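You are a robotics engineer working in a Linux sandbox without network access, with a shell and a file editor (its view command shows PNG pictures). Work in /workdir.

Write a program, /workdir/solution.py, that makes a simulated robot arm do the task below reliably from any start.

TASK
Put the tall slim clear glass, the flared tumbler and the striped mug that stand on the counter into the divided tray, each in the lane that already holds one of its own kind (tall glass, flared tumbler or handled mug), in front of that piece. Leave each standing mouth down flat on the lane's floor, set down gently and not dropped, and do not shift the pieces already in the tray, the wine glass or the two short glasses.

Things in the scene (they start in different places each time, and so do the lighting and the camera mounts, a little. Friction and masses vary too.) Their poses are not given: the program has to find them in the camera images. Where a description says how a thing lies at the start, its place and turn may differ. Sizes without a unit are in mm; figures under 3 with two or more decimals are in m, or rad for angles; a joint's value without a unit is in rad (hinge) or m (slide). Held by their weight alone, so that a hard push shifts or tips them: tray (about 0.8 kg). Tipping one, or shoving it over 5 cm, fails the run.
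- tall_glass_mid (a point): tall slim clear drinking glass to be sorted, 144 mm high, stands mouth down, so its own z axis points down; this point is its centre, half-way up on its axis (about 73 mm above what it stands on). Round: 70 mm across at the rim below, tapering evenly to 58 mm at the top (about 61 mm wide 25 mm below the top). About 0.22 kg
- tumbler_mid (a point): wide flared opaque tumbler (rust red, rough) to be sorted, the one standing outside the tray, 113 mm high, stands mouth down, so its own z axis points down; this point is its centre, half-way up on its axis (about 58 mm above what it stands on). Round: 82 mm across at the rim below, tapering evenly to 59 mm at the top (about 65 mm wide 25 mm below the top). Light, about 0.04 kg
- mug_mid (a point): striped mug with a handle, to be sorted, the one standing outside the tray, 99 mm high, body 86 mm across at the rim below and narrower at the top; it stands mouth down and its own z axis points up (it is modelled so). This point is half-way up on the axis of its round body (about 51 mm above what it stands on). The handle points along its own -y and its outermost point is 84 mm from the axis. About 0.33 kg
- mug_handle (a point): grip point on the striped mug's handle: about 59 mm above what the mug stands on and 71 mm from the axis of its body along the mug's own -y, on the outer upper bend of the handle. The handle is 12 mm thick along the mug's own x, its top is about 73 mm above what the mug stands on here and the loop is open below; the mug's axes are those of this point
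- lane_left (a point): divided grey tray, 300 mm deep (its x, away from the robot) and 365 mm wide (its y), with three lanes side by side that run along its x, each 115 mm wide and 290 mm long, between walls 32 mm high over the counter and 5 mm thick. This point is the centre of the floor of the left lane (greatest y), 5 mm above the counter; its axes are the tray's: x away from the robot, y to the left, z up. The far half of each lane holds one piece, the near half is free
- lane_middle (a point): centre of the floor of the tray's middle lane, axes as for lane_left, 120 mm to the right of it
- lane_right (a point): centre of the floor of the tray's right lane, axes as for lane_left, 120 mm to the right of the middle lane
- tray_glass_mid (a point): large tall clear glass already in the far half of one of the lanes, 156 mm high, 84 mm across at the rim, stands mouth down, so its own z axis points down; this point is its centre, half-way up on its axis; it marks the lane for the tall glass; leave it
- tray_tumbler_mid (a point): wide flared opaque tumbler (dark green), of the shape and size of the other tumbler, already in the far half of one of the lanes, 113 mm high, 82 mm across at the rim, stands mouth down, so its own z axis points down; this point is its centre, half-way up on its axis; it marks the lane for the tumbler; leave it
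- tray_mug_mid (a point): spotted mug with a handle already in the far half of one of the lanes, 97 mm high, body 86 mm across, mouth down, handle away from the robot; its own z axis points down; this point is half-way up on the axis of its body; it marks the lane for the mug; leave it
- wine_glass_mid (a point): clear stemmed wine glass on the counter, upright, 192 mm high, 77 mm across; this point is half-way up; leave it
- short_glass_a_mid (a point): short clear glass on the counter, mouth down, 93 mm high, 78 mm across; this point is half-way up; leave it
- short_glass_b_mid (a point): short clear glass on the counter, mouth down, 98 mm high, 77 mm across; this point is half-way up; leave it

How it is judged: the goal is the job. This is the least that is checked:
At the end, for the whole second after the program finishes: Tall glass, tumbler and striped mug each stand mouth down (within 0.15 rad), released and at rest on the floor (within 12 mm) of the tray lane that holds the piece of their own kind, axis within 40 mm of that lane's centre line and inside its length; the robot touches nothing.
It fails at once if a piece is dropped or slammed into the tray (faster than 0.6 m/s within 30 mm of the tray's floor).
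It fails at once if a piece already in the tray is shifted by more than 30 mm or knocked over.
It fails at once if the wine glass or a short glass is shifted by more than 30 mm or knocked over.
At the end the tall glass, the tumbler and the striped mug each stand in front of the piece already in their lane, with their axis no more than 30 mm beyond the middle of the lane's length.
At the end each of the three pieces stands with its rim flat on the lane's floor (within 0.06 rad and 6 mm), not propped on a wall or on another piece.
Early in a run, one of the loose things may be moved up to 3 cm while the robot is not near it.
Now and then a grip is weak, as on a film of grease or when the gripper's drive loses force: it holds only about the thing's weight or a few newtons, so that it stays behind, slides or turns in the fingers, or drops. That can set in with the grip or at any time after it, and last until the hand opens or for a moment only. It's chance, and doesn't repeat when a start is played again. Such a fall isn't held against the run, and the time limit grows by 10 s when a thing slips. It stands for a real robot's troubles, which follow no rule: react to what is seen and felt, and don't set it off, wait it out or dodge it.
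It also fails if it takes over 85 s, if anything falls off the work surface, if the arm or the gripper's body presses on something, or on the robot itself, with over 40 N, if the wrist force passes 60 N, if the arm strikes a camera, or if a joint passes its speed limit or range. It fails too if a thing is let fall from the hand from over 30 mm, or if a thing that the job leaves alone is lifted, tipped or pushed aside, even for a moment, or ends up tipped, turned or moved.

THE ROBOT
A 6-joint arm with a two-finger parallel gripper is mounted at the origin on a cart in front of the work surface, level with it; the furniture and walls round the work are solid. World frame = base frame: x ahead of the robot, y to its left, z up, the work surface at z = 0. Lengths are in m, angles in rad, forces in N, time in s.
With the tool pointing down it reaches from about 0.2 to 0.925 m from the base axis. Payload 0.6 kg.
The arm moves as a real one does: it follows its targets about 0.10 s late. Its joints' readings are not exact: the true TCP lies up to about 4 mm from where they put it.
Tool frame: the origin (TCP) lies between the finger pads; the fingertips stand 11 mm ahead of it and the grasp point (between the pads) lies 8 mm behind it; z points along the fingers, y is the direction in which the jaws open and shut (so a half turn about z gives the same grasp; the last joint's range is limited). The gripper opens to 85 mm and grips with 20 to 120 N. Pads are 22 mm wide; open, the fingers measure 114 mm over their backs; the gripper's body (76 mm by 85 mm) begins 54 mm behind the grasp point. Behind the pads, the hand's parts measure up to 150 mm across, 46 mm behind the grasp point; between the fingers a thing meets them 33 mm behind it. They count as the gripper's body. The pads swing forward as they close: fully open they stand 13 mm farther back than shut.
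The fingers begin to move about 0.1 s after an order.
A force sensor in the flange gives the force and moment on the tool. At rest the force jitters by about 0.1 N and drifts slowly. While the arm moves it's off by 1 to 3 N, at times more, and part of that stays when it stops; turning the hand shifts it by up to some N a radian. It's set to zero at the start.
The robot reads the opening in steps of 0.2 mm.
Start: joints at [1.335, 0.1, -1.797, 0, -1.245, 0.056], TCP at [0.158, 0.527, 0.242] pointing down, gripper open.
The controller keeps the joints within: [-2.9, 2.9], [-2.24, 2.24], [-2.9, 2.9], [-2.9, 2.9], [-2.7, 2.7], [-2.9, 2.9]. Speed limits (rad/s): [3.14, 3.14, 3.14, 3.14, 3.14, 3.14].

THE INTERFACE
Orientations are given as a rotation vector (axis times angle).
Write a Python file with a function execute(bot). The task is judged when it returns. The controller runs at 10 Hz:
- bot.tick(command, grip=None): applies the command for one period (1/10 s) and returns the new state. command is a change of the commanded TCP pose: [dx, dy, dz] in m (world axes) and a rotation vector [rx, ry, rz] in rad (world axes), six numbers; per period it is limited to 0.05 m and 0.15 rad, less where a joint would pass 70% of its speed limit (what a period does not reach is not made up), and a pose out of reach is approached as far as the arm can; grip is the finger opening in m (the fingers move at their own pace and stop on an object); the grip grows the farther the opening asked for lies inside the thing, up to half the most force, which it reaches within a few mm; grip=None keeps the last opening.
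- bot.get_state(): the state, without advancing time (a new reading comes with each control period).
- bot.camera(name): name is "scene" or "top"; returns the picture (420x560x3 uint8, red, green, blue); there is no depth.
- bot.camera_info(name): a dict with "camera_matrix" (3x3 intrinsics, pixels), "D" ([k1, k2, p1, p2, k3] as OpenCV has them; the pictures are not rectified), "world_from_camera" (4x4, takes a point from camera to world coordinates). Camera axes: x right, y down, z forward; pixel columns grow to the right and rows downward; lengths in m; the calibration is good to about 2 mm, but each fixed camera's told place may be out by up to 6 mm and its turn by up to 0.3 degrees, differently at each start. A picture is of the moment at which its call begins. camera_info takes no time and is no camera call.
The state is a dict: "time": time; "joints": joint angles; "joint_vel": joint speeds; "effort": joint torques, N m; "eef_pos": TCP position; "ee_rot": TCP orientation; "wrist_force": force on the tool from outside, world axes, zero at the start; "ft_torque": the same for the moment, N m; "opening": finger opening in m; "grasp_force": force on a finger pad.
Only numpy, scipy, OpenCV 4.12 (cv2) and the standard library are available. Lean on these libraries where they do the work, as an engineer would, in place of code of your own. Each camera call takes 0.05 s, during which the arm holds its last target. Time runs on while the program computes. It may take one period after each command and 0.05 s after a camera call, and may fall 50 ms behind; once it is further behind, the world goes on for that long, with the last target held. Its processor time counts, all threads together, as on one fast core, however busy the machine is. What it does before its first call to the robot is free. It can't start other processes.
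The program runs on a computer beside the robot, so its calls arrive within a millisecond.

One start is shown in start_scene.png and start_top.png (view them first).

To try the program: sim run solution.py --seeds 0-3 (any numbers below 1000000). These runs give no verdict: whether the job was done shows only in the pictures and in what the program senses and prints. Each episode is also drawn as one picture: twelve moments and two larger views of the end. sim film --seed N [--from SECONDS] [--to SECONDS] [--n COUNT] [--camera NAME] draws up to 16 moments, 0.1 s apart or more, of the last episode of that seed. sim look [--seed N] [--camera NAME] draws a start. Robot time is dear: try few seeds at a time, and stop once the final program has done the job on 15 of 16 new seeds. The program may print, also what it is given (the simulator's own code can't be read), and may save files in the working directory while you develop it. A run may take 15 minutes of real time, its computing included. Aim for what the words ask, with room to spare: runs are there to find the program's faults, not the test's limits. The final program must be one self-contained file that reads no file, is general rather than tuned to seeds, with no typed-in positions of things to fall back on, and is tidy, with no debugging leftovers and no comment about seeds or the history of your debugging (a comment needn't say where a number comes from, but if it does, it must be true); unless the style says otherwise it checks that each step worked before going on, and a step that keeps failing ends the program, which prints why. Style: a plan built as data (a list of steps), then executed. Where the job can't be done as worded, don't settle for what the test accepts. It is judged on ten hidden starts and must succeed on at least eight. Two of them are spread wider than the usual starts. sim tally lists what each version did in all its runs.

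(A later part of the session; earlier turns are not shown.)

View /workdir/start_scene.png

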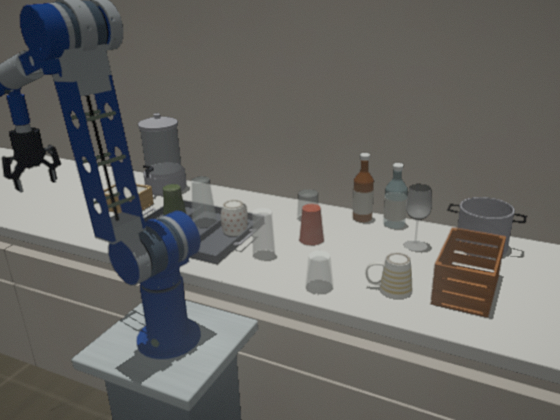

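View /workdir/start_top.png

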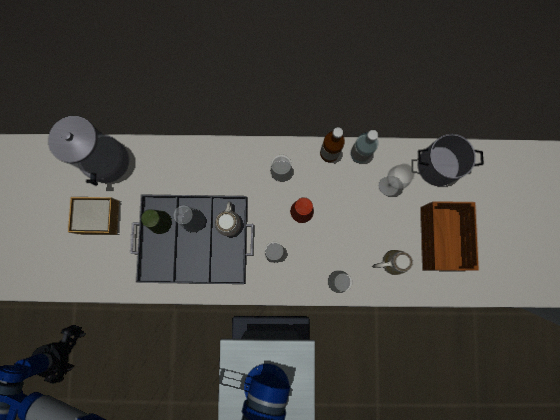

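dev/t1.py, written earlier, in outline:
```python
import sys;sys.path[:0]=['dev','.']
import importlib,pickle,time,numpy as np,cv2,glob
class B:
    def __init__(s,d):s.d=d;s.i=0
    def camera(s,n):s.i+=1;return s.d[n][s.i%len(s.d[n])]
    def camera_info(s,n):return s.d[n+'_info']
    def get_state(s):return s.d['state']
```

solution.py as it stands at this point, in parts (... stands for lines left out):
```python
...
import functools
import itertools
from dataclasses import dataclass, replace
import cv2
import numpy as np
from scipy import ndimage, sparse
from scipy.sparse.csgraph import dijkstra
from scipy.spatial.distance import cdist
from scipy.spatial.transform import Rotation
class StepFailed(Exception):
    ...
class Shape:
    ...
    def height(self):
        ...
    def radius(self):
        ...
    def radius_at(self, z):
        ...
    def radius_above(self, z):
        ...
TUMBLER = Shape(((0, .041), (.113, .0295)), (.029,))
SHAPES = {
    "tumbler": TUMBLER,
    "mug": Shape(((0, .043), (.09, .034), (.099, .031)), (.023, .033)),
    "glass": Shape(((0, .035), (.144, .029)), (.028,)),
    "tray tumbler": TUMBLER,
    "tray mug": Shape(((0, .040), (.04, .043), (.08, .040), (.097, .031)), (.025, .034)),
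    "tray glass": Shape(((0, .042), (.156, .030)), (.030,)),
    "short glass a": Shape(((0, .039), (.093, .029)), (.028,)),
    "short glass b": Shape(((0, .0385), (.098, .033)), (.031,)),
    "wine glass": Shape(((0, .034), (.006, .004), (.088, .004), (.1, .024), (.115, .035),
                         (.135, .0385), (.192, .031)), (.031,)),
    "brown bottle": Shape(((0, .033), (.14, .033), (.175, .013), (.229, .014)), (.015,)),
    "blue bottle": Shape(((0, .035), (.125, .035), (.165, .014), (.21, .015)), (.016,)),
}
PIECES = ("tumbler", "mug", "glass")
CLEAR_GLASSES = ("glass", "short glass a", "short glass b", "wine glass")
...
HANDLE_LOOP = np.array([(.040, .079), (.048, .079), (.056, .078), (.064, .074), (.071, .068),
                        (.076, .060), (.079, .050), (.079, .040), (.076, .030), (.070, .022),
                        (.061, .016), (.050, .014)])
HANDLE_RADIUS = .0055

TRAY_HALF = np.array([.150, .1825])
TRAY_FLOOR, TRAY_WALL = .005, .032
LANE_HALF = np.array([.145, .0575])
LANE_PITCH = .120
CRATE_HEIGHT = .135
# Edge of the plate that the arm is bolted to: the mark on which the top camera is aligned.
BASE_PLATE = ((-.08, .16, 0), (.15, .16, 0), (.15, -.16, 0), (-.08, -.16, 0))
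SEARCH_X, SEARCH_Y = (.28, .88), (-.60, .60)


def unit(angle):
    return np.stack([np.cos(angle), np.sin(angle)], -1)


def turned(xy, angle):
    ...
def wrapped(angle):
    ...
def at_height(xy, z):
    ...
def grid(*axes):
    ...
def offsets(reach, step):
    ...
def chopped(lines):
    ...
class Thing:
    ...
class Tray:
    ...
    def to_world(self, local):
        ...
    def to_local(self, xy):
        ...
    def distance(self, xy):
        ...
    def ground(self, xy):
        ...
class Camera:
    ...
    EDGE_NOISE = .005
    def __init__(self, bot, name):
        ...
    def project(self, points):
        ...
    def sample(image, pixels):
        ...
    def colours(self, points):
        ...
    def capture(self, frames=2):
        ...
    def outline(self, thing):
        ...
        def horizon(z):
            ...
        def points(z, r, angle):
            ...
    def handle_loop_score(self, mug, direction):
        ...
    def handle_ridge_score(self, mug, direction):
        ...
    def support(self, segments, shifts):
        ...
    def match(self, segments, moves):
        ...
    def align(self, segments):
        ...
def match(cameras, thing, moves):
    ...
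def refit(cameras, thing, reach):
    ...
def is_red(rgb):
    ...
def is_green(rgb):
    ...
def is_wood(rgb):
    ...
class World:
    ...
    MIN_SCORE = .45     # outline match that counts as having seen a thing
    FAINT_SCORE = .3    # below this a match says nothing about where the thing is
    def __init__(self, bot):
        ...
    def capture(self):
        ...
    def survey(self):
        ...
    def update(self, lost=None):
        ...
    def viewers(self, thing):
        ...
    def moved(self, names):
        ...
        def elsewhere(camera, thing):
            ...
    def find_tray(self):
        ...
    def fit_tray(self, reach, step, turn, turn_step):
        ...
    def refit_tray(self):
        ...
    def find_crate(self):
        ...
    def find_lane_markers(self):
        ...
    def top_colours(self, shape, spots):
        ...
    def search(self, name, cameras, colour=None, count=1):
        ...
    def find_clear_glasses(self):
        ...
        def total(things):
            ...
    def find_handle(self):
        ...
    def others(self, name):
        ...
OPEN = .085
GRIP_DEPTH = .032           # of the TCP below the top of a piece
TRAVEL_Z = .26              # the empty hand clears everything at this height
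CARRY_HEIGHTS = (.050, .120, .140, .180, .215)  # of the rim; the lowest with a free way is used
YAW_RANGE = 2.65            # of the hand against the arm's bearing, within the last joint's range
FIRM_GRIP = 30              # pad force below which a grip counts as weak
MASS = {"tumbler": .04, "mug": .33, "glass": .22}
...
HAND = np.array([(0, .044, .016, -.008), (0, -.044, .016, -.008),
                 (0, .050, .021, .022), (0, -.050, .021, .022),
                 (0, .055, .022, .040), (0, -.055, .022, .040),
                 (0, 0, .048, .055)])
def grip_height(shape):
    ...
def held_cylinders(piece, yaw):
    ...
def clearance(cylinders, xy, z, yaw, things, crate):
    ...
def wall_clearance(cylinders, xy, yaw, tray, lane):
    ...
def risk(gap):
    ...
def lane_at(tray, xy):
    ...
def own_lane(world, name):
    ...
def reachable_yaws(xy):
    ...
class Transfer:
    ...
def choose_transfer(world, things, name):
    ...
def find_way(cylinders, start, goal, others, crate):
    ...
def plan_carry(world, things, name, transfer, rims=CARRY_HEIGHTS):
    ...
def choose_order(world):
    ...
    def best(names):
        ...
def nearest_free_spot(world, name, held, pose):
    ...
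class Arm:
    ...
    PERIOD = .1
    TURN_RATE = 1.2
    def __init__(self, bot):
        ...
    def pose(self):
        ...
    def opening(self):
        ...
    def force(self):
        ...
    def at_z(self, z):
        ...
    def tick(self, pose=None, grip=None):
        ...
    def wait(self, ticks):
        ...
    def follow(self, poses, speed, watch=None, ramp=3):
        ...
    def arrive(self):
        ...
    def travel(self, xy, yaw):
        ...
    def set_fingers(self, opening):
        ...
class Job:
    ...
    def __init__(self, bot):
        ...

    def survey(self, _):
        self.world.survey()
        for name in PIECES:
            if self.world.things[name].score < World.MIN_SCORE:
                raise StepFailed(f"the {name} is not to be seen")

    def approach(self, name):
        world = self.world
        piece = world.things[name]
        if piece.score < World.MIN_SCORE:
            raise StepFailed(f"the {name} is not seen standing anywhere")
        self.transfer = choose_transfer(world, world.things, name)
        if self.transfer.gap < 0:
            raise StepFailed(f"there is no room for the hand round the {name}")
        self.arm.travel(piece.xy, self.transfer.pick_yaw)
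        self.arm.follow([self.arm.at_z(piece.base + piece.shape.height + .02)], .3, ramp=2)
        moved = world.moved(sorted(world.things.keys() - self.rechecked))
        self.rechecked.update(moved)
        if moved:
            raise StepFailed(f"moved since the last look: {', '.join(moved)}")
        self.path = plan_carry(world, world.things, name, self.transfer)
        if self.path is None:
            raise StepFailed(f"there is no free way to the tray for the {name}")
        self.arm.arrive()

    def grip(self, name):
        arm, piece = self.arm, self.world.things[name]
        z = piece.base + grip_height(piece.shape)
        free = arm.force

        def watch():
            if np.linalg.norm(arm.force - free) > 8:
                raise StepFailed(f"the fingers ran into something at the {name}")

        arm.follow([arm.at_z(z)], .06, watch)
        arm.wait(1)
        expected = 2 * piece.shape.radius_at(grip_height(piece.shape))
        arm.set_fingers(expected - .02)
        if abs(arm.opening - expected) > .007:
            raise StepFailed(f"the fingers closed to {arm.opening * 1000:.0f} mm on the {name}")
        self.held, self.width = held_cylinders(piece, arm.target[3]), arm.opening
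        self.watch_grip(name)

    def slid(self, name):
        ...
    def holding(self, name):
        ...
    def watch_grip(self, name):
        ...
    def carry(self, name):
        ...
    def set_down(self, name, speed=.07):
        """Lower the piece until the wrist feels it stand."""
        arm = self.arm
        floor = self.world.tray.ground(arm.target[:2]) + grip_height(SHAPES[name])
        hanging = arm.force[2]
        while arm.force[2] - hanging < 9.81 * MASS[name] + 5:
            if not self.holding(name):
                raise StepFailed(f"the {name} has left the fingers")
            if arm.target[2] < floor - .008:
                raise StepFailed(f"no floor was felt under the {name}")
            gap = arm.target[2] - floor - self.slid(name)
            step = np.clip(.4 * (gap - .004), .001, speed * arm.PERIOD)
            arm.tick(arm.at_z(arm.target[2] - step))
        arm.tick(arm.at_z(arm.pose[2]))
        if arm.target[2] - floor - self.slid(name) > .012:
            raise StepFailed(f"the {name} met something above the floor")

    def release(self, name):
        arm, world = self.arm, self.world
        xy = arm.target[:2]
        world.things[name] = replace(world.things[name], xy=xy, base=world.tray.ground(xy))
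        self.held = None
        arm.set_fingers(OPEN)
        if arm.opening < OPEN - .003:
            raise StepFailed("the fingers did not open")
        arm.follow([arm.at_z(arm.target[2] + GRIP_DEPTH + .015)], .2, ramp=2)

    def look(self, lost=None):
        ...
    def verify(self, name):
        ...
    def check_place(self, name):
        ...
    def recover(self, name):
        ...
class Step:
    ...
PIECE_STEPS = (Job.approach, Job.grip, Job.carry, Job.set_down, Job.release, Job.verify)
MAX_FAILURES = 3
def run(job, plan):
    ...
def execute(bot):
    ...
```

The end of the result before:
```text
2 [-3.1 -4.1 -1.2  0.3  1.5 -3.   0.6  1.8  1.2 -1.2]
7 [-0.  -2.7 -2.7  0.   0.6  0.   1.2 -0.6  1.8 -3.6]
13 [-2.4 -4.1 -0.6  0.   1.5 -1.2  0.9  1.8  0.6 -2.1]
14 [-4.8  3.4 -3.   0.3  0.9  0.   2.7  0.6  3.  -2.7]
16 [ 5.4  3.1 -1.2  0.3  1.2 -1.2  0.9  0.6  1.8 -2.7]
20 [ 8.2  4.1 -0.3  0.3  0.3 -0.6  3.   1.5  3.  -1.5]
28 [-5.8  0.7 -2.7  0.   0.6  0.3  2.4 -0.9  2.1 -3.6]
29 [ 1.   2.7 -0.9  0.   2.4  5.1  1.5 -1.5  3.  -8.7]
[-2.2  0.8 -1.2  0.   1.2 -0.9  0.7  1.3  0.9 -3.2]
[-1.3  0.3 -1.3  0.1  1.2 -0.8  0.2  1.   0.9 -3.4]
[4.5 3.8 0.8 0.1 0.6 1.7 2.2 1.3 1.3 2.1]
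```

```bash
cd /workdir; cat > dev/t5.py <<'E'
import sys;sys.argv=['','solution'];sys.path[:0]=['dev']
from t1 import *
from scipy.spatial.transform import Rotation as Ro
np.set_printoptions(suppress=True,linewidth=200)
A=[];b=[]
def F(p):x,y=p[0]-.5,p[1];return np.array([[1,x,y,0,0,0],[0,0,0,1,x,y]])
for s in (0,2,7,13,14,16,28,20,29,100,101,102,15):
    d=pickle.load(open(f'data/run{s}.pkl','rb'))
    I={n:[i[3] for i in d['im'] if i[0]==n] for n in('top','scene')}
    for n in I:d[n]=I[n][:2]
    w=S.World(B(d));w.survey()
    for n in I:d[n]=I[n][-2:]
    w.capture()
    for k in S.PIECES:
        st,p=[[l[3] for l in d['log'] if l[0]==t+k][-1] for t in('set_down ','approach ')]
        R,Rp=[Ro.from_rotvec(q['ee_rot']).as_matrix()[:2,:2] for q in(st,p)]
        t=S.refit([w.top],S.Thing(S.SHAPES[k],st['eef_pos'][:2],.005),.012);e=(t.xy-st['eef_pos'][:2])*1e3
        A+=[R[:,1]@F(st['eef_pos']),R[:,0]@F(st['eef_pos'])-Rp[:,0]@F(p['eef_pos'])];b+=[e@R[:,1],e@R[:,0]]
A=np.array(A);b=np.array(b);c=np.linalg.lstsq(A,b)[0];r=b-A@c
print(c.round(1),(r.std()*np.sqrt(np.diag(np.linalg.inv(A.T@A)))).round(1),np.sqrt((b**2).mean()),r.std(),abs(r).max())
E
python3 dev/t5.py
python3 - <<'E'
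import pickle,numpy as np
for s in (0,2,7,13,14,16,28,20,29,100,101,102,15):
    d=pickle.load(open(f'/workdir/data/run{s}.pkl','rb'));L=[l[3] for l in d['log'] if l[0]=='grip mug']
    print(s,L[-1]['eef_pos'][:2].round(2),((L[-1]['eef_pos']-L[-5]['eef_pos'])*1e3).round(1),(L[-1]['wrist_force']-L[-5]['wrist_force']).round(1))
E
```

```text
[ 1.3 -0.2 -5.6  2.6 13.1  3.1] [0.4 3.4 0.8 0.3 3.6 0.7] 2.707420762325756 1.3957595537609504 4.312143006310555
0 [ 0.69 -0.18] [0.5 0.  1.3] [-1.8  1.2  5.4]
2 [ 0.39 -0.45] [ 0.2 -0.2  1. ] [-1.2  1.8  7. ]
7 [ 0.49 -0.45] [ 0.2 -0.2  1.1] [-1.3  0.8  6.4]
13 [ 0.56 -0.17] [ 0.4 -0.3  1.2] [-3.2  1.   8.1]
14 [ 0.59 -0.32] [-0.1 -1.1  1.3] [-1.8  1.8  6.9]
16 [ 0.45 -0.45] [ 0.3 -0.8  1.2] [-1.5  0.6  5.4]
28 [ 0.62 -0.17] [-0.1 -0.1  1.1] [-2.5 -0.2  7. ]
20 [ 0.64 -0.24] [ 0.6 -1.3  1.6] [-1.7  0.7  6.6]
29 [ 0.49 -0.43] [-0.6 -3.9  3.8] [-5.5 -0.3 15.3]
100 [ 0.48 -0.31] [ 0.2 -0.4  1.1] [-2.5  1.9  8.3]
101 [ 0.61 -0.31] [ 0.3 -0.3  1.2] [-2.2  0.6  4.5]
102 [ 0.43 -0.08] [ 0.2 -0.2  1.1] [-4.1  1.  12.7]
15 [ 0.46 -0.03] [0.6 0.1 1. ] [-2.4  1.3  9.1]
```

```bash
cd /workdir; python3 - <<'E'
def R(a,b):
    global s
    assert a in s,a
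    s=s.replace(a,b)
s=open('dev/p1.py').read()
R("((-.08, .16, 0), (.15, .16, 0), (.15, -.16, 0), (-.08, -.16, 0))","((-.08, .159, 0), (.15, .159, 0), (.15, -.159, 0), (-.08, -.159, 0))")
R("SEARCH_X, SEARCH_Y = (.28, .88), (-.60, .60)","SEARCH_X, SEARCH_Y = (.28, .88), (-.60, .60)    # the part of the counter that is searched")
open('dev/p1.py','w').write(s)
s=open('dev/p2.py').read()
R('''            if np.linalg.norm(arm.force - free) > 8:
''','''            # Once astride the piece, a finger that brushes its taper only centres it.
            astride = arm.pose[2] < z + GRIP_DEPTH - .01
            if np.linalg.norm(arm.force - free) > (20 if astride else 8):
''')
R('''            if arm.target[2] < floor - .008:
''','''            if arm.target[2] < floor - .002 and arm.state["grasp_force"] < FIRM_GRIP:
                break   # weak fingers slide down the standing piece instead of pressing it
            if arm.target[2] < floor - .008:
''')
R('''    def approach(self, name):
''','''    def approach(self, name):
        """Bring the open hand just above the piece, and plan its way to the tray."""
''')
R('''    def grip(self, name):
''','''    def grip(self, name):
        """Close on the narrow top of the piece, and check its width and the pad force."""
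''')
R('''    def release(self, name):
''','''    def release(self, name):
        """Open the hand and lift it straight off the piece."""
''')
open('dev/p2.py','w').write(s)
E
cat dev/p1.py dev/p2.py > solution.py; awk 'length>100' solution.py; wc -l solution.py; sed -n '/--- motion/,$p' solution.py; sim run solution.py --seeds 1000-1007
```

```text
942 solution.py
# ------------------------------------------------------------------ motion

class Arm:
    """Moves the downward-pointing hand. A pose is (x, y, z, yaw of the tool's x axis)."""
    PERIOD = .1
    TURN_RATE = 1.2

    def __init__(self, bot):
        self.bot = bot
        self.state = bot.get_state()
        self.target = self.pose
        self.home = self.pose

    @property
    def pose(self):
        x_axis = Rotation.from_rotvec(self.state["ee_rot"]).apply((1, 0, 0))
        rough = self.state["joints"][0] - self.state["joints"][5]
        yaw = rough + wrapped(np.arctan2(x_axis[1], x_axis[0]) - rough)
        return np.append(self.state["eef_pos"], yaw)

    @property
    def opening(self):
        return self.state["opening"]

    @property
    def force(self):
        return np.asarray(self.state["wrist_force"])

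    def at_z(self, z):
        return np.array([*self.target[:2], z, self.target[3]])

    def tick(self, pose=None, grip=None):
        change = np.zeros(4) if pose is None else pose - self.target
        self.state = self.bot.tick([*change[:3], 0, 0, change[3]], grip)
        self.target = self.target + change

    def wait(self, ticks):
        for _ in range(ticks):
            self.tick()

    def follow(self, poses, speed, watch=None, ramp=3):
        """Pass through the poses with eased starts and corners, calling watch each period."""
        path = np.vstack([self.target, poses])
        legs = np.diff(path, axis=0)
        spans = np.maximum(np.linalg.norm(legs[:, :3], axis=1) / speed,
                           np.abs(legs[:, 3]) / self.TURN_RATE)
        times = np.append(0, np.cumsum(spans + 1e-9))
        count = int(np.ceil(times[-1] / self.PERIOD))
        clock = np.arange(2 - ramp, count + ramp) * times[-1] / count
        eased = [np.convolve(np.interp(clock, times, column), np.ones(ramp) / ramp, "valid")
                 for column in path.T]
        for pose in np.transpose(eased):
            self.tick(pose)
            if watch:
                watch()

    def arrive(self):
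        """Come to rest, and make up for whatever the controller left out on the way."""
        goal = self.target
        for _ in range(4):
            self.wait(2)
            error = self.pose - goal
            if np.linalg.norm(error[:3]) < .0015 and abs(error[3]) < .02:
                return
            if np.abs(self.state["joint_vel"]).max() < .03:
                self.target = self.pose
                self.follow([goal], .15, ramp=1)
        raise StepFailed(f"the hand does not reach {goal.round(3)}")

    def travel(self, xy, yaw):
        """Move the empty hand up and over everything."""
        self.follow([self.at_z(TRAVEL_Z), (*xy, TRAVEL_Z, yaw)], .4)
        self.arrive()

    def set_fingers(self, opening):
        self.tick(grip=opening)
        self.tick()
        for _ in range(20):
            before = self.opening
            self.tick()
            if abs(self.opening - before) < .0003:
                return


# --------------------------------------------------------------- the steps

class Job:
    """The steps of the plan. Each takes a piece's name and raises StepFailed if it fails."""

    def __init__(self, bot):
        self.arm, self.world = Arm(bot), World(bot)
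        self.rechecked = set()  # things that seemed to have moved and were looked at again
        self.transfer = None
        self.path = None
        self.held = None        # cylinders of the piece in the hand
        self.width = None       # finger opening when it was gripped

    def survey(self, _):
        self.world.survey()
        for name in PIECES:
            if self.world.things[name].score < World.MIN_SCORE:
                raise StepFailed(f"the {name} is not to be seen")

    def approach(self, name):
        """Bring the open hand just above the piece, and plan its way to the tray."""
        world = self.world
        piece = world.things[name]
        if piece.score < World.MIN_SCORE:
            raise StepFailed(f"the {name} is not seen standing anywhere")
        self.transfer = choose_transfer(world, world.things, name)
        if self.transfer.gap < 0:
            raise StepFailed(f"there is no room for the hand round the {name}")
        self.arm.travel(piece.xy, self.transfer.pick_yaw)
        self.arm.follow([self.arm.at_z(piece.base + piece.shape.height + .02)], .3, ramp=2)
        moved = world.moved(sorted(world.things.keys() - self.rechecked))
        self.rechecked.update(moved)
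        if moved:
            raise StepFailed(f"moved since the last look: {', '.join(moved)}")
        self.path = plan_carry(world, world.things, name, self.transfer)
        if self.path is None:
            raise StepFailed(f"there is no free way to the tray for the {name}")
        self.arm.arrive()

    def grip(self, name):
        """Close on the narrow top of the piece, and check its width and the pad force."""
        arm, piece = self.arm, self.world.things[name]
        z = piece.base + grip_height(piece.shape)
        free = arm.force

        def watch():
            # Once astride the piece, a finger that brushes its taper only centres it.
            astride = arm.pose[2] < z + GRIP_DEPTH - .01
            if np.linalg.norm(arm.force - free) > (20 if astride else 8):
                raise StepFailed(f"the fingers ran into something at the {name}")

        arm.follow([arm.at_z(z)], .06, watch)
        arm.wait(1)
        expected = 2 * piece.shape.radius_at(grip_height(piece.shape))
        arm.set_fingers(expected - .02)
        if abs(arm.opening - expected) > .007:
            raise StepFailed(f"the fingers closed to {arm.opening * 1000:.0f} mm on the {name}")
        self.held, self.width = held_cylinders(piece, arm.target[3]), arm.opening
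        self.watch_grip(name)

    def slid(self, name):
        """How far the piece has slid down: it tapers, so the fingers close as it does."""
        shape = SHAPES[name]
        taper = 2 * (shape.radius - shape.radius_at(shape.height)) / shape.height
        return np.clip((self.width - self.arm.opening - .0004) / taper, 0, GRIP_DEPTH)

    def holding(self, name):
        """Whether the pads still touch the piece. One reading without force is not enough."""
        narrowest = 2 * SHAPES[name].radius_at(SHAPES[name].height) - .006
        for _ in range(3):
            if self.arm.state["grasp_force"] > .05 and self.arm.opening > narrowest:
                return True
            self.arm.tick()
        return False

    def watch_grip(self, name):
        if self.arm.state["grasp_force"] < FIRM_GRIP:
            raise StepFailed(f"the grip on the {name} is weak")
        if self.slid(name) > .006:
            raise StepFailed(f"the {name} slipped in the fingers")

    def carry(self, name):
        watch = functools.partial(self.watch_grip, name)
        self.arm.follow(self.path[:1], .12, watch)
        self.arm.follow(self.path, .18, watch)
        self.arm.arrive()
        watch()

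    def set_down(self, name, speed=.07):
        """Lower the piece until the wrist feels it stand."""
        arm = self.arm
        floor = self.world.tray.ground(arm.target[:2]) + grip_height(SHAPES[name])
        hanging = arm.force[2]
        while arm.force[2] - hanging < 9.81 * MASS[name] + 5:
            if not self.holding(name):
                raise StepFailed(f"the {name} has left the fingers")
            if arm.target[2] < floor - .002 and arm.state["grasp_force"] < FIRM_GRIP:
                break   # weak fingers slide down the standing piece instead of pressing it
            if arm.target[2] < floor - .008:
                raise StepFailed(f"no floor was felt under the {name}")
            gap = arm.target[2] - floor - self.slid(name)
            step = np.clip(.4 * (gap - .004), .001, speed * arm.PERIOD)
            arm.tick(arm.at_z(arm.target[2] - step))
        arm.tick(arm.at_z(arm.pose[2]))
        if arm.target[2] - floor - self.slid(name) > .012:
            raise StepFailed(f"the {name} met something above the floor")

    def release(self, name):
        """Open the hand and lift it straight off the piece."""
        arm, world = self.arm, self.world
        xy = arm.target[:2]
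        world.things[name] = replace(world.things[name], xy=xy, base=world.tray.ground(xy))
        self.held = None
        arm.set_fingers(OPEN)
        if arm.opening < OPEN - .003:
            raise StepFailed("the fingers did not open")
        arm.follow([arm.at_z(arm.target[2] + GRIP_DEPTH + .015)], .2, ramp=2)

    def look(self, lost=None):
        """Take the arm out of the cameras' way and bring the world up to date."""
        arm = self.arm
        yaws = reachable_yaws(arm.home)
        arm.travel(arm.home[:2], np.clip(arm.target[3], yaws[0], yaws[-1]))
        self.world.update(lost)

    def verify(self, name):
        self.look()
        self.check_place(name)

    def check_place(self, name):
        piece = self.world.things[name]
        along, across = self.world.tray.to_local(piece.xy) - (0, own_lane(self.world, name))
        slack = LANE_HALF - piece.shape.radius + .003
        if piece.score < World.MIN_SCORE or not -slack[0] < along < 0 or abs(across) > slack[1]:
            raise StepFailed(f"the {name} is not seen standing in its lane")

    def recover(self, name):
        """Stand the piece down if it is still in the hand, let go, and look again."""
        arm = self.arm
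        if self.held is None:
            arm.tick(arm.at_z(arm.pose[2] + .002))
            arm.set_fingers(OPEN)
        else:
            if self.holding(name):
                xy = nearest_free_spot(self.world, name, self.held, arm.target)
                lifted = arm.pose[2] - grip_height(SHAPES[name]) > TRAY_WALL + .01
                if lifted and np.linalg.norm(xy - arm.target[:2]) > .001:
                    arm.follow([(*xy, *arm.target[2:])], .2, ramp=1)
                try:
                    self.set_down(name, speed=.05)
                except StepFailed as failure:
                    print(f"recover: {failure}")
            self.release(name)
        self.look(lost=name)


@dataclass(frozen=True)
class Step:
    action: object      # a method of Job
    piece: str = None


PIECE_STEPS = (Job.approach, Job.grip, Job.carry, Job.set_down, Job.release, Job.verify)
MAX_FAILURES = 3


def run(job, plan):
    """Do the steps in turn. After a failure, start that piece's steps again."""
    failures = dict.fromkeys(plan, 0)
    todo = list(plan)
    while todo:
        step = todo.pop(0)
        try:
            step.action(job, step.piece)
        except StepFailed as failure:
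            print(f"{step.action.__name__}: {failure}")
            failures[step] += 1
            if step.piece:
                job.recover(step.piece)
            if failures[step] >= MAX_FAILURES:
                raise StepFailed(f"{step.action.__name__} keeps failing: {failure}") from failure
            todo = ([s for s in plan if s.piece == step.piece]
                    + [s for s in todo if s.piece != step.piece])


def execute(bot):
    cv2.setNumThreads(1)
    job = Job(bot)
    try:
        run(job, [Step(Job.survey)])
        order = choose_order(job.world)
        plan = [Step(action, piece) for piece in order for action in PIECE_STEPS]
        run(job, plan)
        for piece in PIECES:
            job.check_place(piece)
    except StepFailed as failure:
        print(f"Stopped: {failure}")
    else:
        print("Done: all three pieces stand in their lanes.")
seed 1000: ran (55.67 s, 3.57 s of it while the program computed)
  peaks (forces smoothed over 0.04 s; joint_speed as a share of its limit): {'wrist_N': 13.57, 'joint_speed': 0.42}
  printed:
    approach: moved since the last look: glass
    Done: all three pieces stand in their lanes.
seed 1001: ran (54.54 s, 3.24 s of it while the program computed)
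  peaks (forces smoothed over 0.04 s; joint_speed as a share of its limit): {'wrist_N': 16.52, 'joint_speed': 0.38}
  printed:
    approach: moved since the last look: mug
    Done: all three pieces stand in their lanes.
seed 1002: ran (54.81 s, 3.31 s of it while the program computed)
  peaks (forces smoothed over 0.04 s; joint_speed as a share of its limit): {'wrist_N': 16.89, 'joint_speed': 0.49}
  printed:
    approach: moved since the last look: tumbler
    Done: all three pieces stand in their lanes.
seed 1003: ran (52.63 s, 3.43 s of it while the program computed)
  peaks (forces smoothed over 0.04 s; joint_speed as a share of its limit): {'wrist_N': 15.81, 'joint_speed': 0.4}
  printed:
    approach: moved since the last look: tumbler
    Done: all three pieces stand in their lanes.
seed 1004: ran (54.41 s, 2.91 s of it while the program computed)
  peaks (forces smoothed over 0.04 s; joint_speed as a share of its limit): {'wrist_N': 14.05, 'joint_speed': 0.53}
  printed:
    approach: moved since the last look: glass
    Done: all three pieces stand in their lanes.
seed 1005: ran (53.81 s, 3.21 s of it while the program computed)
  peaks (forces smoothed over 0.04 s; joint_speed as a share of its limit): {'wrist_N': 17.37, 'joint_speed': 0.36}
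  printed:
    approach: moved since the last look: mug
    Done: all three pieces stand in their lanes.
seed 1006: ran (52.39 s, 3.09 s of it while the program computed)
  peaks (forces smoothed over 0.04 s; joint_speed as a share of its limit): {'wrist_N': 18.09, 'joint_speed': 0.4}
  printed:
    approach: moved since the last look: tumbler
    Done: all three pieces stand in their lanes.
seed 1007: ran (52.08 s, 3.08 s of it while the program computed)
  peaks (forces smoothed over 0.04 s; joint_speed as a share of its limit): {'wrist_N': 15.02, 'joint_speed': 0.6}
  printed:
    approach: moved since the last look: mug
    Done: all three pieces stand in their lanes.
seed 1000 drawn, picture: /workdir/pics/film_63_1000.png
seed 1001 drawn, picture: /workdir/pics/film_63_1001.png
seed 1002 drawn, picture: /workdir/pics/film_63_1002.png
seed 1003 drawn, picture: /workdir/pics/film_63_1003.png
seed 1004 drawn, picture: /workdir/pics/film_63_1004.png
seed 1005 drawn, picture: /workdir/pics/film_63_1005.png
seed 1006 drawn, picture: /workdir/pics/film_63_1006.png
seed 1007 drawn, picture: /workdir/pics/film_63_1007.png
8 run
```

```bash
cd /workdir; sim run solution.py --seeds 1008-1015 | grep -v -e drawn -e printed; python3 - <<'E'
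import cv2,glob,numpy as np
T=[]
for s in range(1000,1016):
    im=cv2.imread(glob.glob(f'pics/film_*_{s}.png')[0])
    a=np.vstack([im[805:1000,130:470],im[815:985,750:1090]]).astype(float)
    a=cv2.resize(np.clip(a*235/np.percentile(a,90),0,255).astype(np.uint8),None,fx=1.45,fy=1.45,interpolation=cv2.INTER_CUBIC);cv2.putText(a,str(s),(3,40),0,.6,(0,0,255),2);T.append(a)
for k in(0,1):cv2.imwrite(f'm{k}.png',np.vstack([np.hstack(T[i:i+4]) for i in(8*k,8*k+4)]))
E
sim tally
```

View /workdir/m0.png

View /workdir/m1.png

```text
seed 1008: ran (55.12 s, 3.12 s of it while the program computed)
  peaks (forces smoothed over 0.04 s; joint_speed as a share of its limit): {'wrist_N': 13.46, 'joint_speed': 0.4}
    carry: the grip on the tumbler is weak
    Done: all three pieces stand in their lanes.
seed 1009: ran (66.36 s, 3.86 s of it while the program computed)
  peaks (forces smoothed over 0.04 s; joint_speed as a share of its limit): {'wrist_N': 16.26, 'joint_speed': 0.4}
    approach: moved since the last look: tumbler
    carry: the grip on the mug is weak
    Done: all three pieces stand in their lanes.
seed 1010: ran (50.12 s, 3.02 s of it while the program computed)
  peaks (forces smoothed over 0.04 s; joint_speed as a share of its limit): {'wrist_N': 12.72, 'joint_speed': 0.43}
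    approach: moved since the last look: glass
    Done: all three pieces stand in their lanes.
seed 1011: ran (55.05 s, 3.35 s of it while the program computed)
  peaks (forces smoothed over 0.04 s; joint_speed as a share of its limit): {'wrist_N': 12.85, 'joint_speed': 0.41}
    approach: moved since the last look: glass
    Done: all three pieces stand in their lanes.
seed 1012: ran (57.22 s, 3.42 s of it while the program computed)
  peaks (forces smoothed over 0.04 s; joint_speed as a share of its limit): {'wrist_N': 15.43, 'joint_speed': 0.59}
    approach: moved since the last look: mug
    Done: all three pieces stand in their lanes.
seed 1013: ran (63.23 s, 3.33 s of it while the program computed)
  peaks (forces smoothed over 0.04 s; joint_speed as a share of its limit): {'wrist_N': 18.73, 'joint_speed': 0.66}
    approach: moved since the last look: glass
    carry: the grip on the glass is weak
    Done: all three pieces stand in their lanes.
seed 1014: ran (51.27 s, 3.07 s of it while the program computed)
  peaks (forces smoothed over 0.04 s; joint_speed as a share of its limit): {'wrist_N': 13.71, 'joint_speed': 0.46}
    approach: moved since the last look: glass
    Done: all three pieces stand in their lanes.
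seed 1015: ran (55.85 s, 3.25 s of it while the program computed)
  peaks (forces smoothed over 0.04 s; joint_speed as a share of its limit): {'wrist_N': 19.3, 'joint_speed': 0.52}
    approach: moved since the last look: tumbler
    Done: all three pieces stand in their lanes.
8 run
version 1, dev/capture.py: 2 runs, on seeds 0-1; peak wrist force 0 N, highest fall 0 mm, largest shift of a thing to be left alone 0 mm
version 2, dev/capture.py: 38 runs, on seeds 2-39; peak wrist force 0 N, highest fall 0 mm, largest shift of a thing to be left alone 0 mm
version 3, dev/logged.py: 1 runs, on seeds 0; peak wrist force 12 N, highest fall 0 mm, largest shift of a thing to be left alone 0 mm
version 4, dev/logged.py: 6 runs, on seeds 2,7,13-14,16,28; peak wrist force 15 N, highest fall 0 mm, largest shift of a thing to be left alone 0 mm
version 5, dev/loosened.py: 1 runs, on seeds 4; peak wrist force 57 N, highest fall 27 mm, largest shift of a thing to be left alone 0 mm
version 6, dev/loosened.py: 1 runs, on seeds 15; peak wrist force 16 N, highest fall 0 mm, largest shift of a thing to be left alone 0 mm
version 7, dev/loosened.py: 1 runs, on seeds 4; peak wrist force 20 N, highest fall 43 mm, largest shift of a thing to be left alone 0 mm
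version 8, dev/logged.py: 5 runs, on seeds 20,29,100-102; peak wrist force 24 N, highest fall 0 mm, largest shift of a thing to be left alone 0 mm
version 9, solution.py as it stands: 16 runs, on seeds 1000-1015; peak wrist force 19 N, highest fall 0 mm, largest shift of a thing to be left alone 0 mm
```

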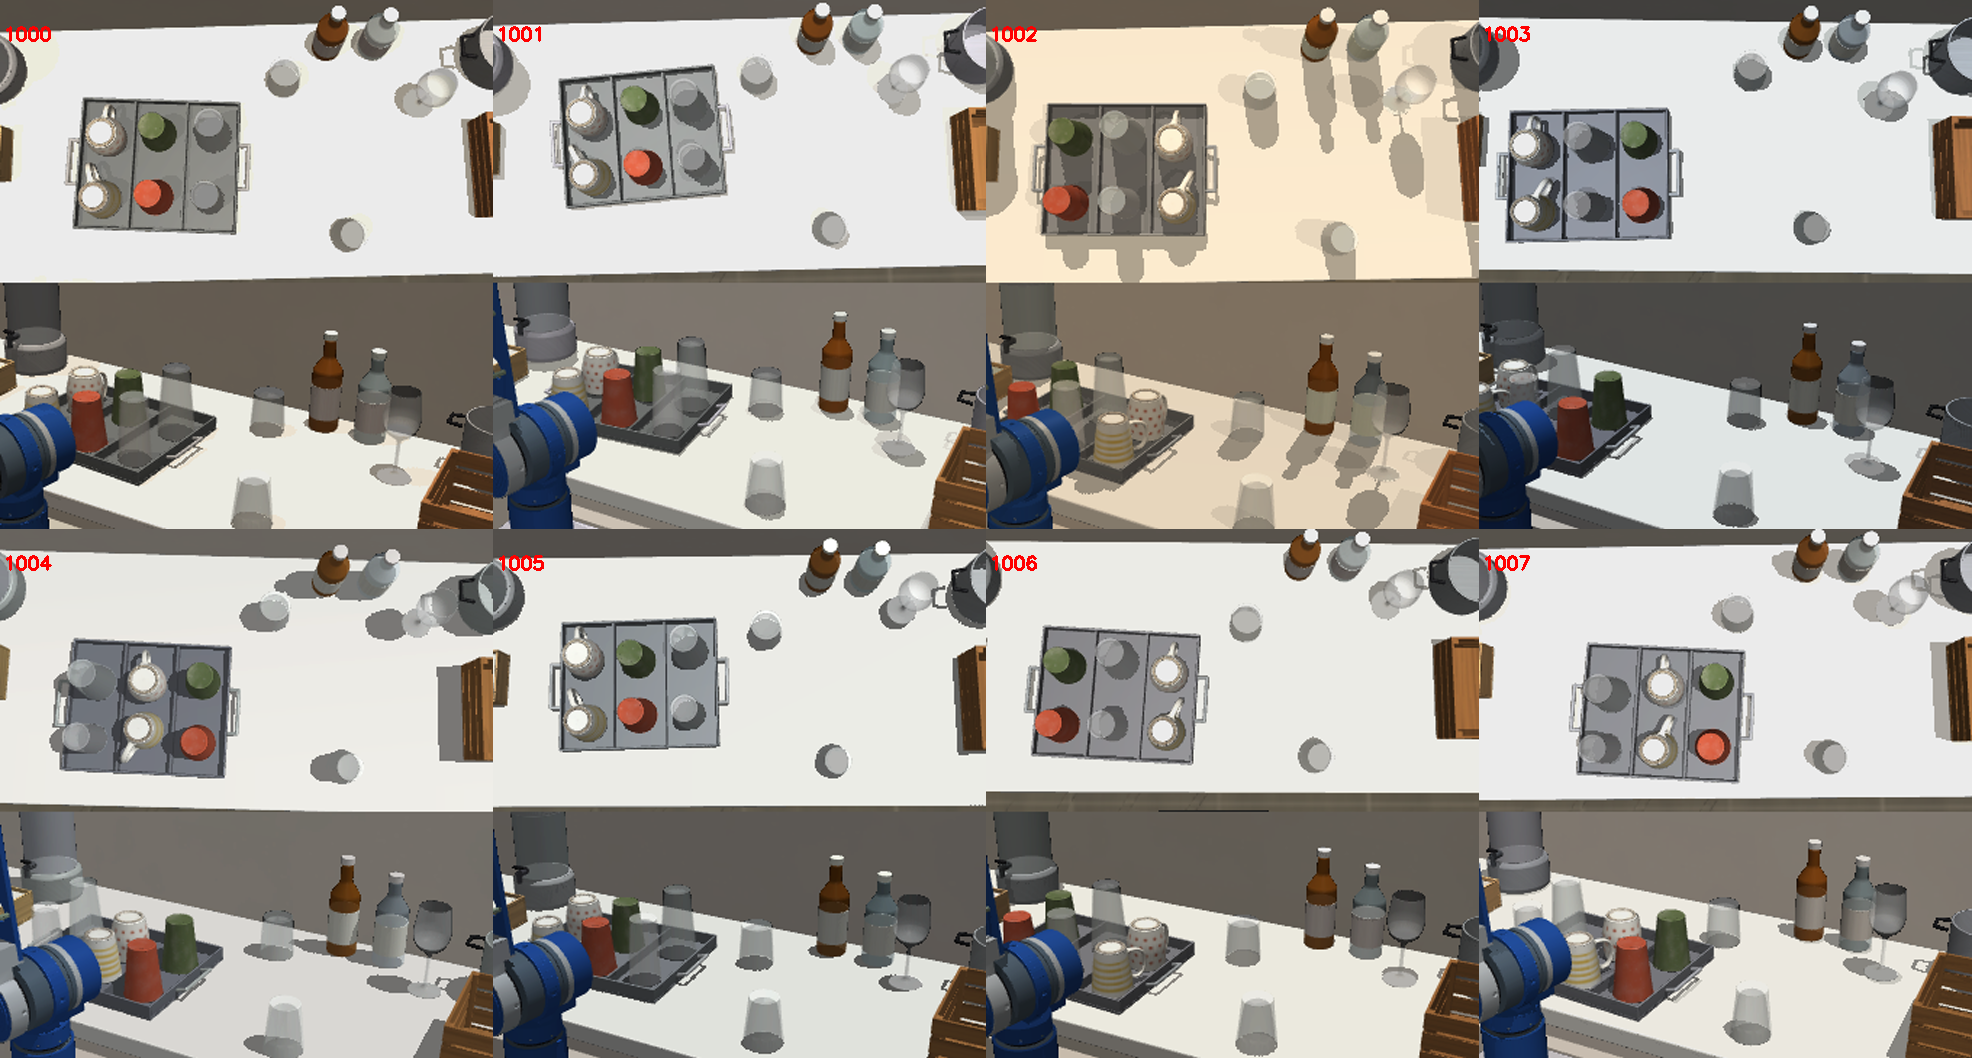

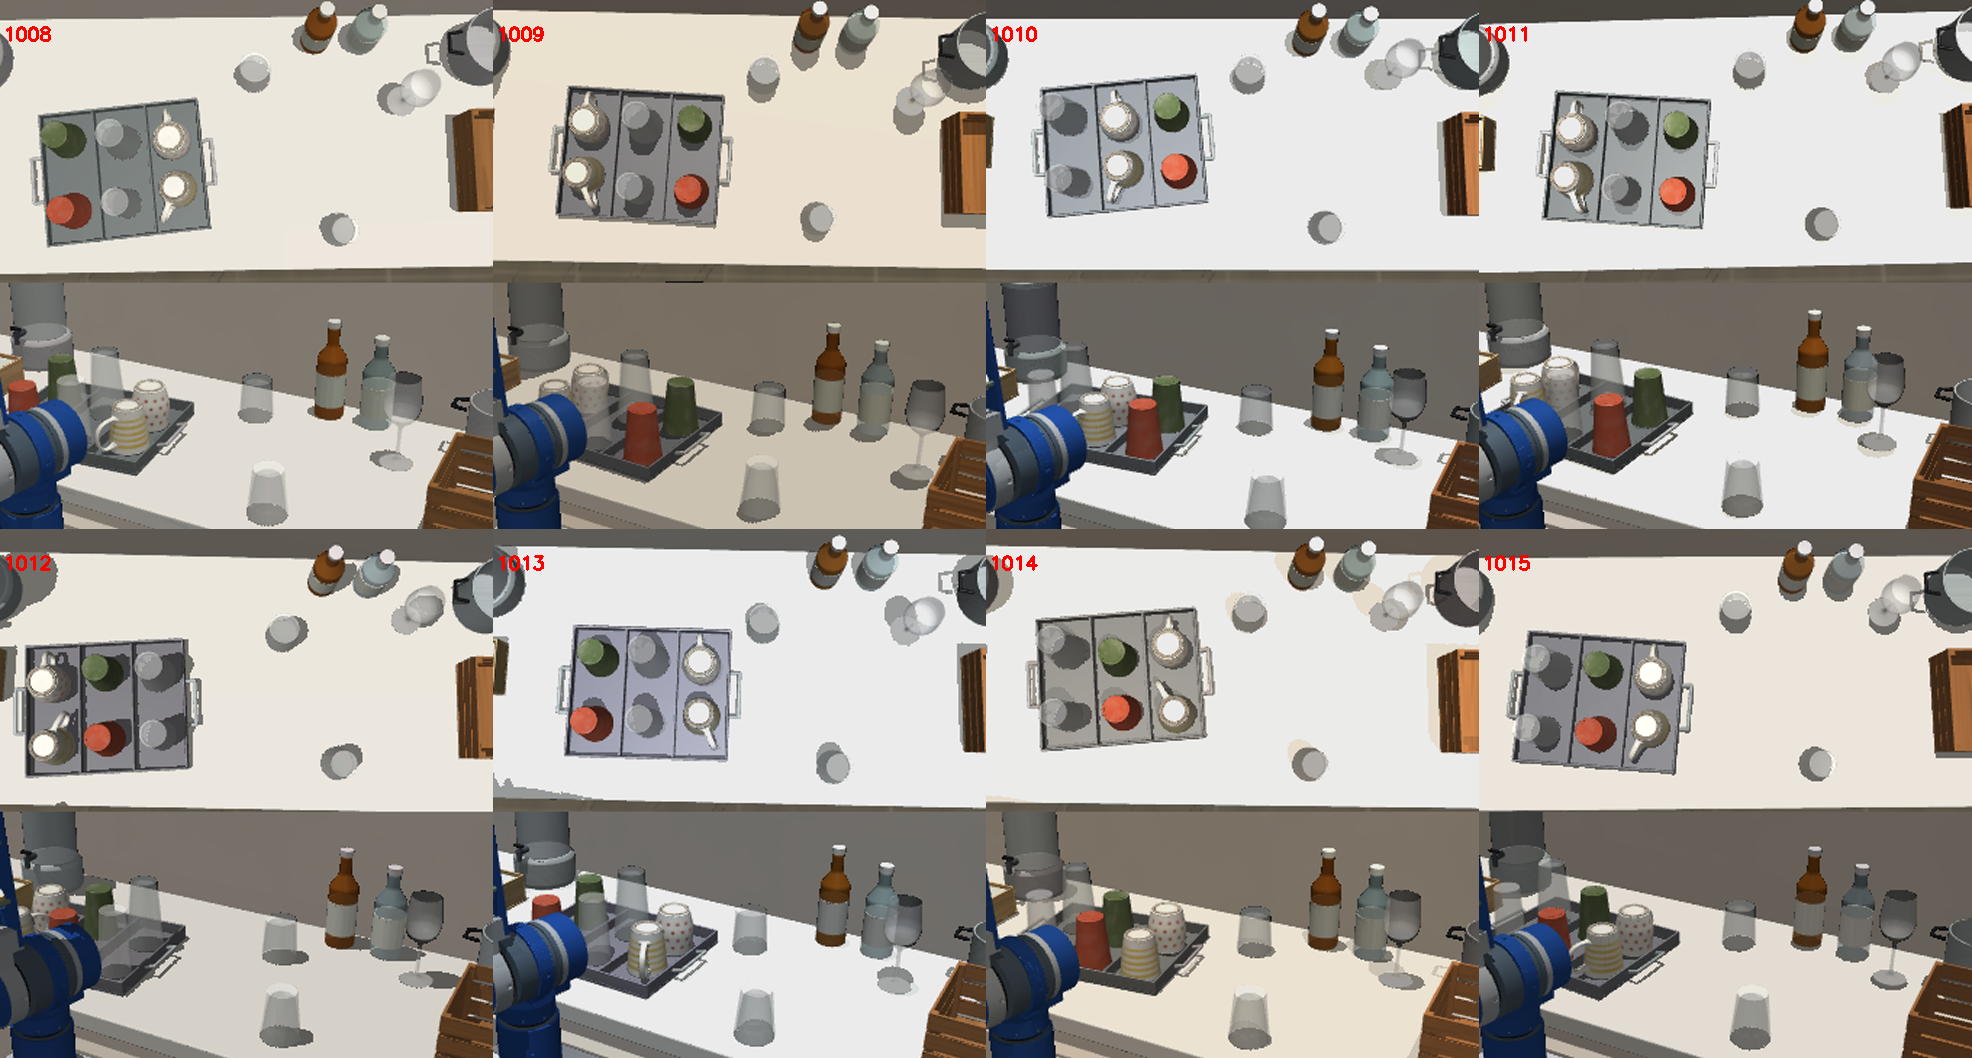

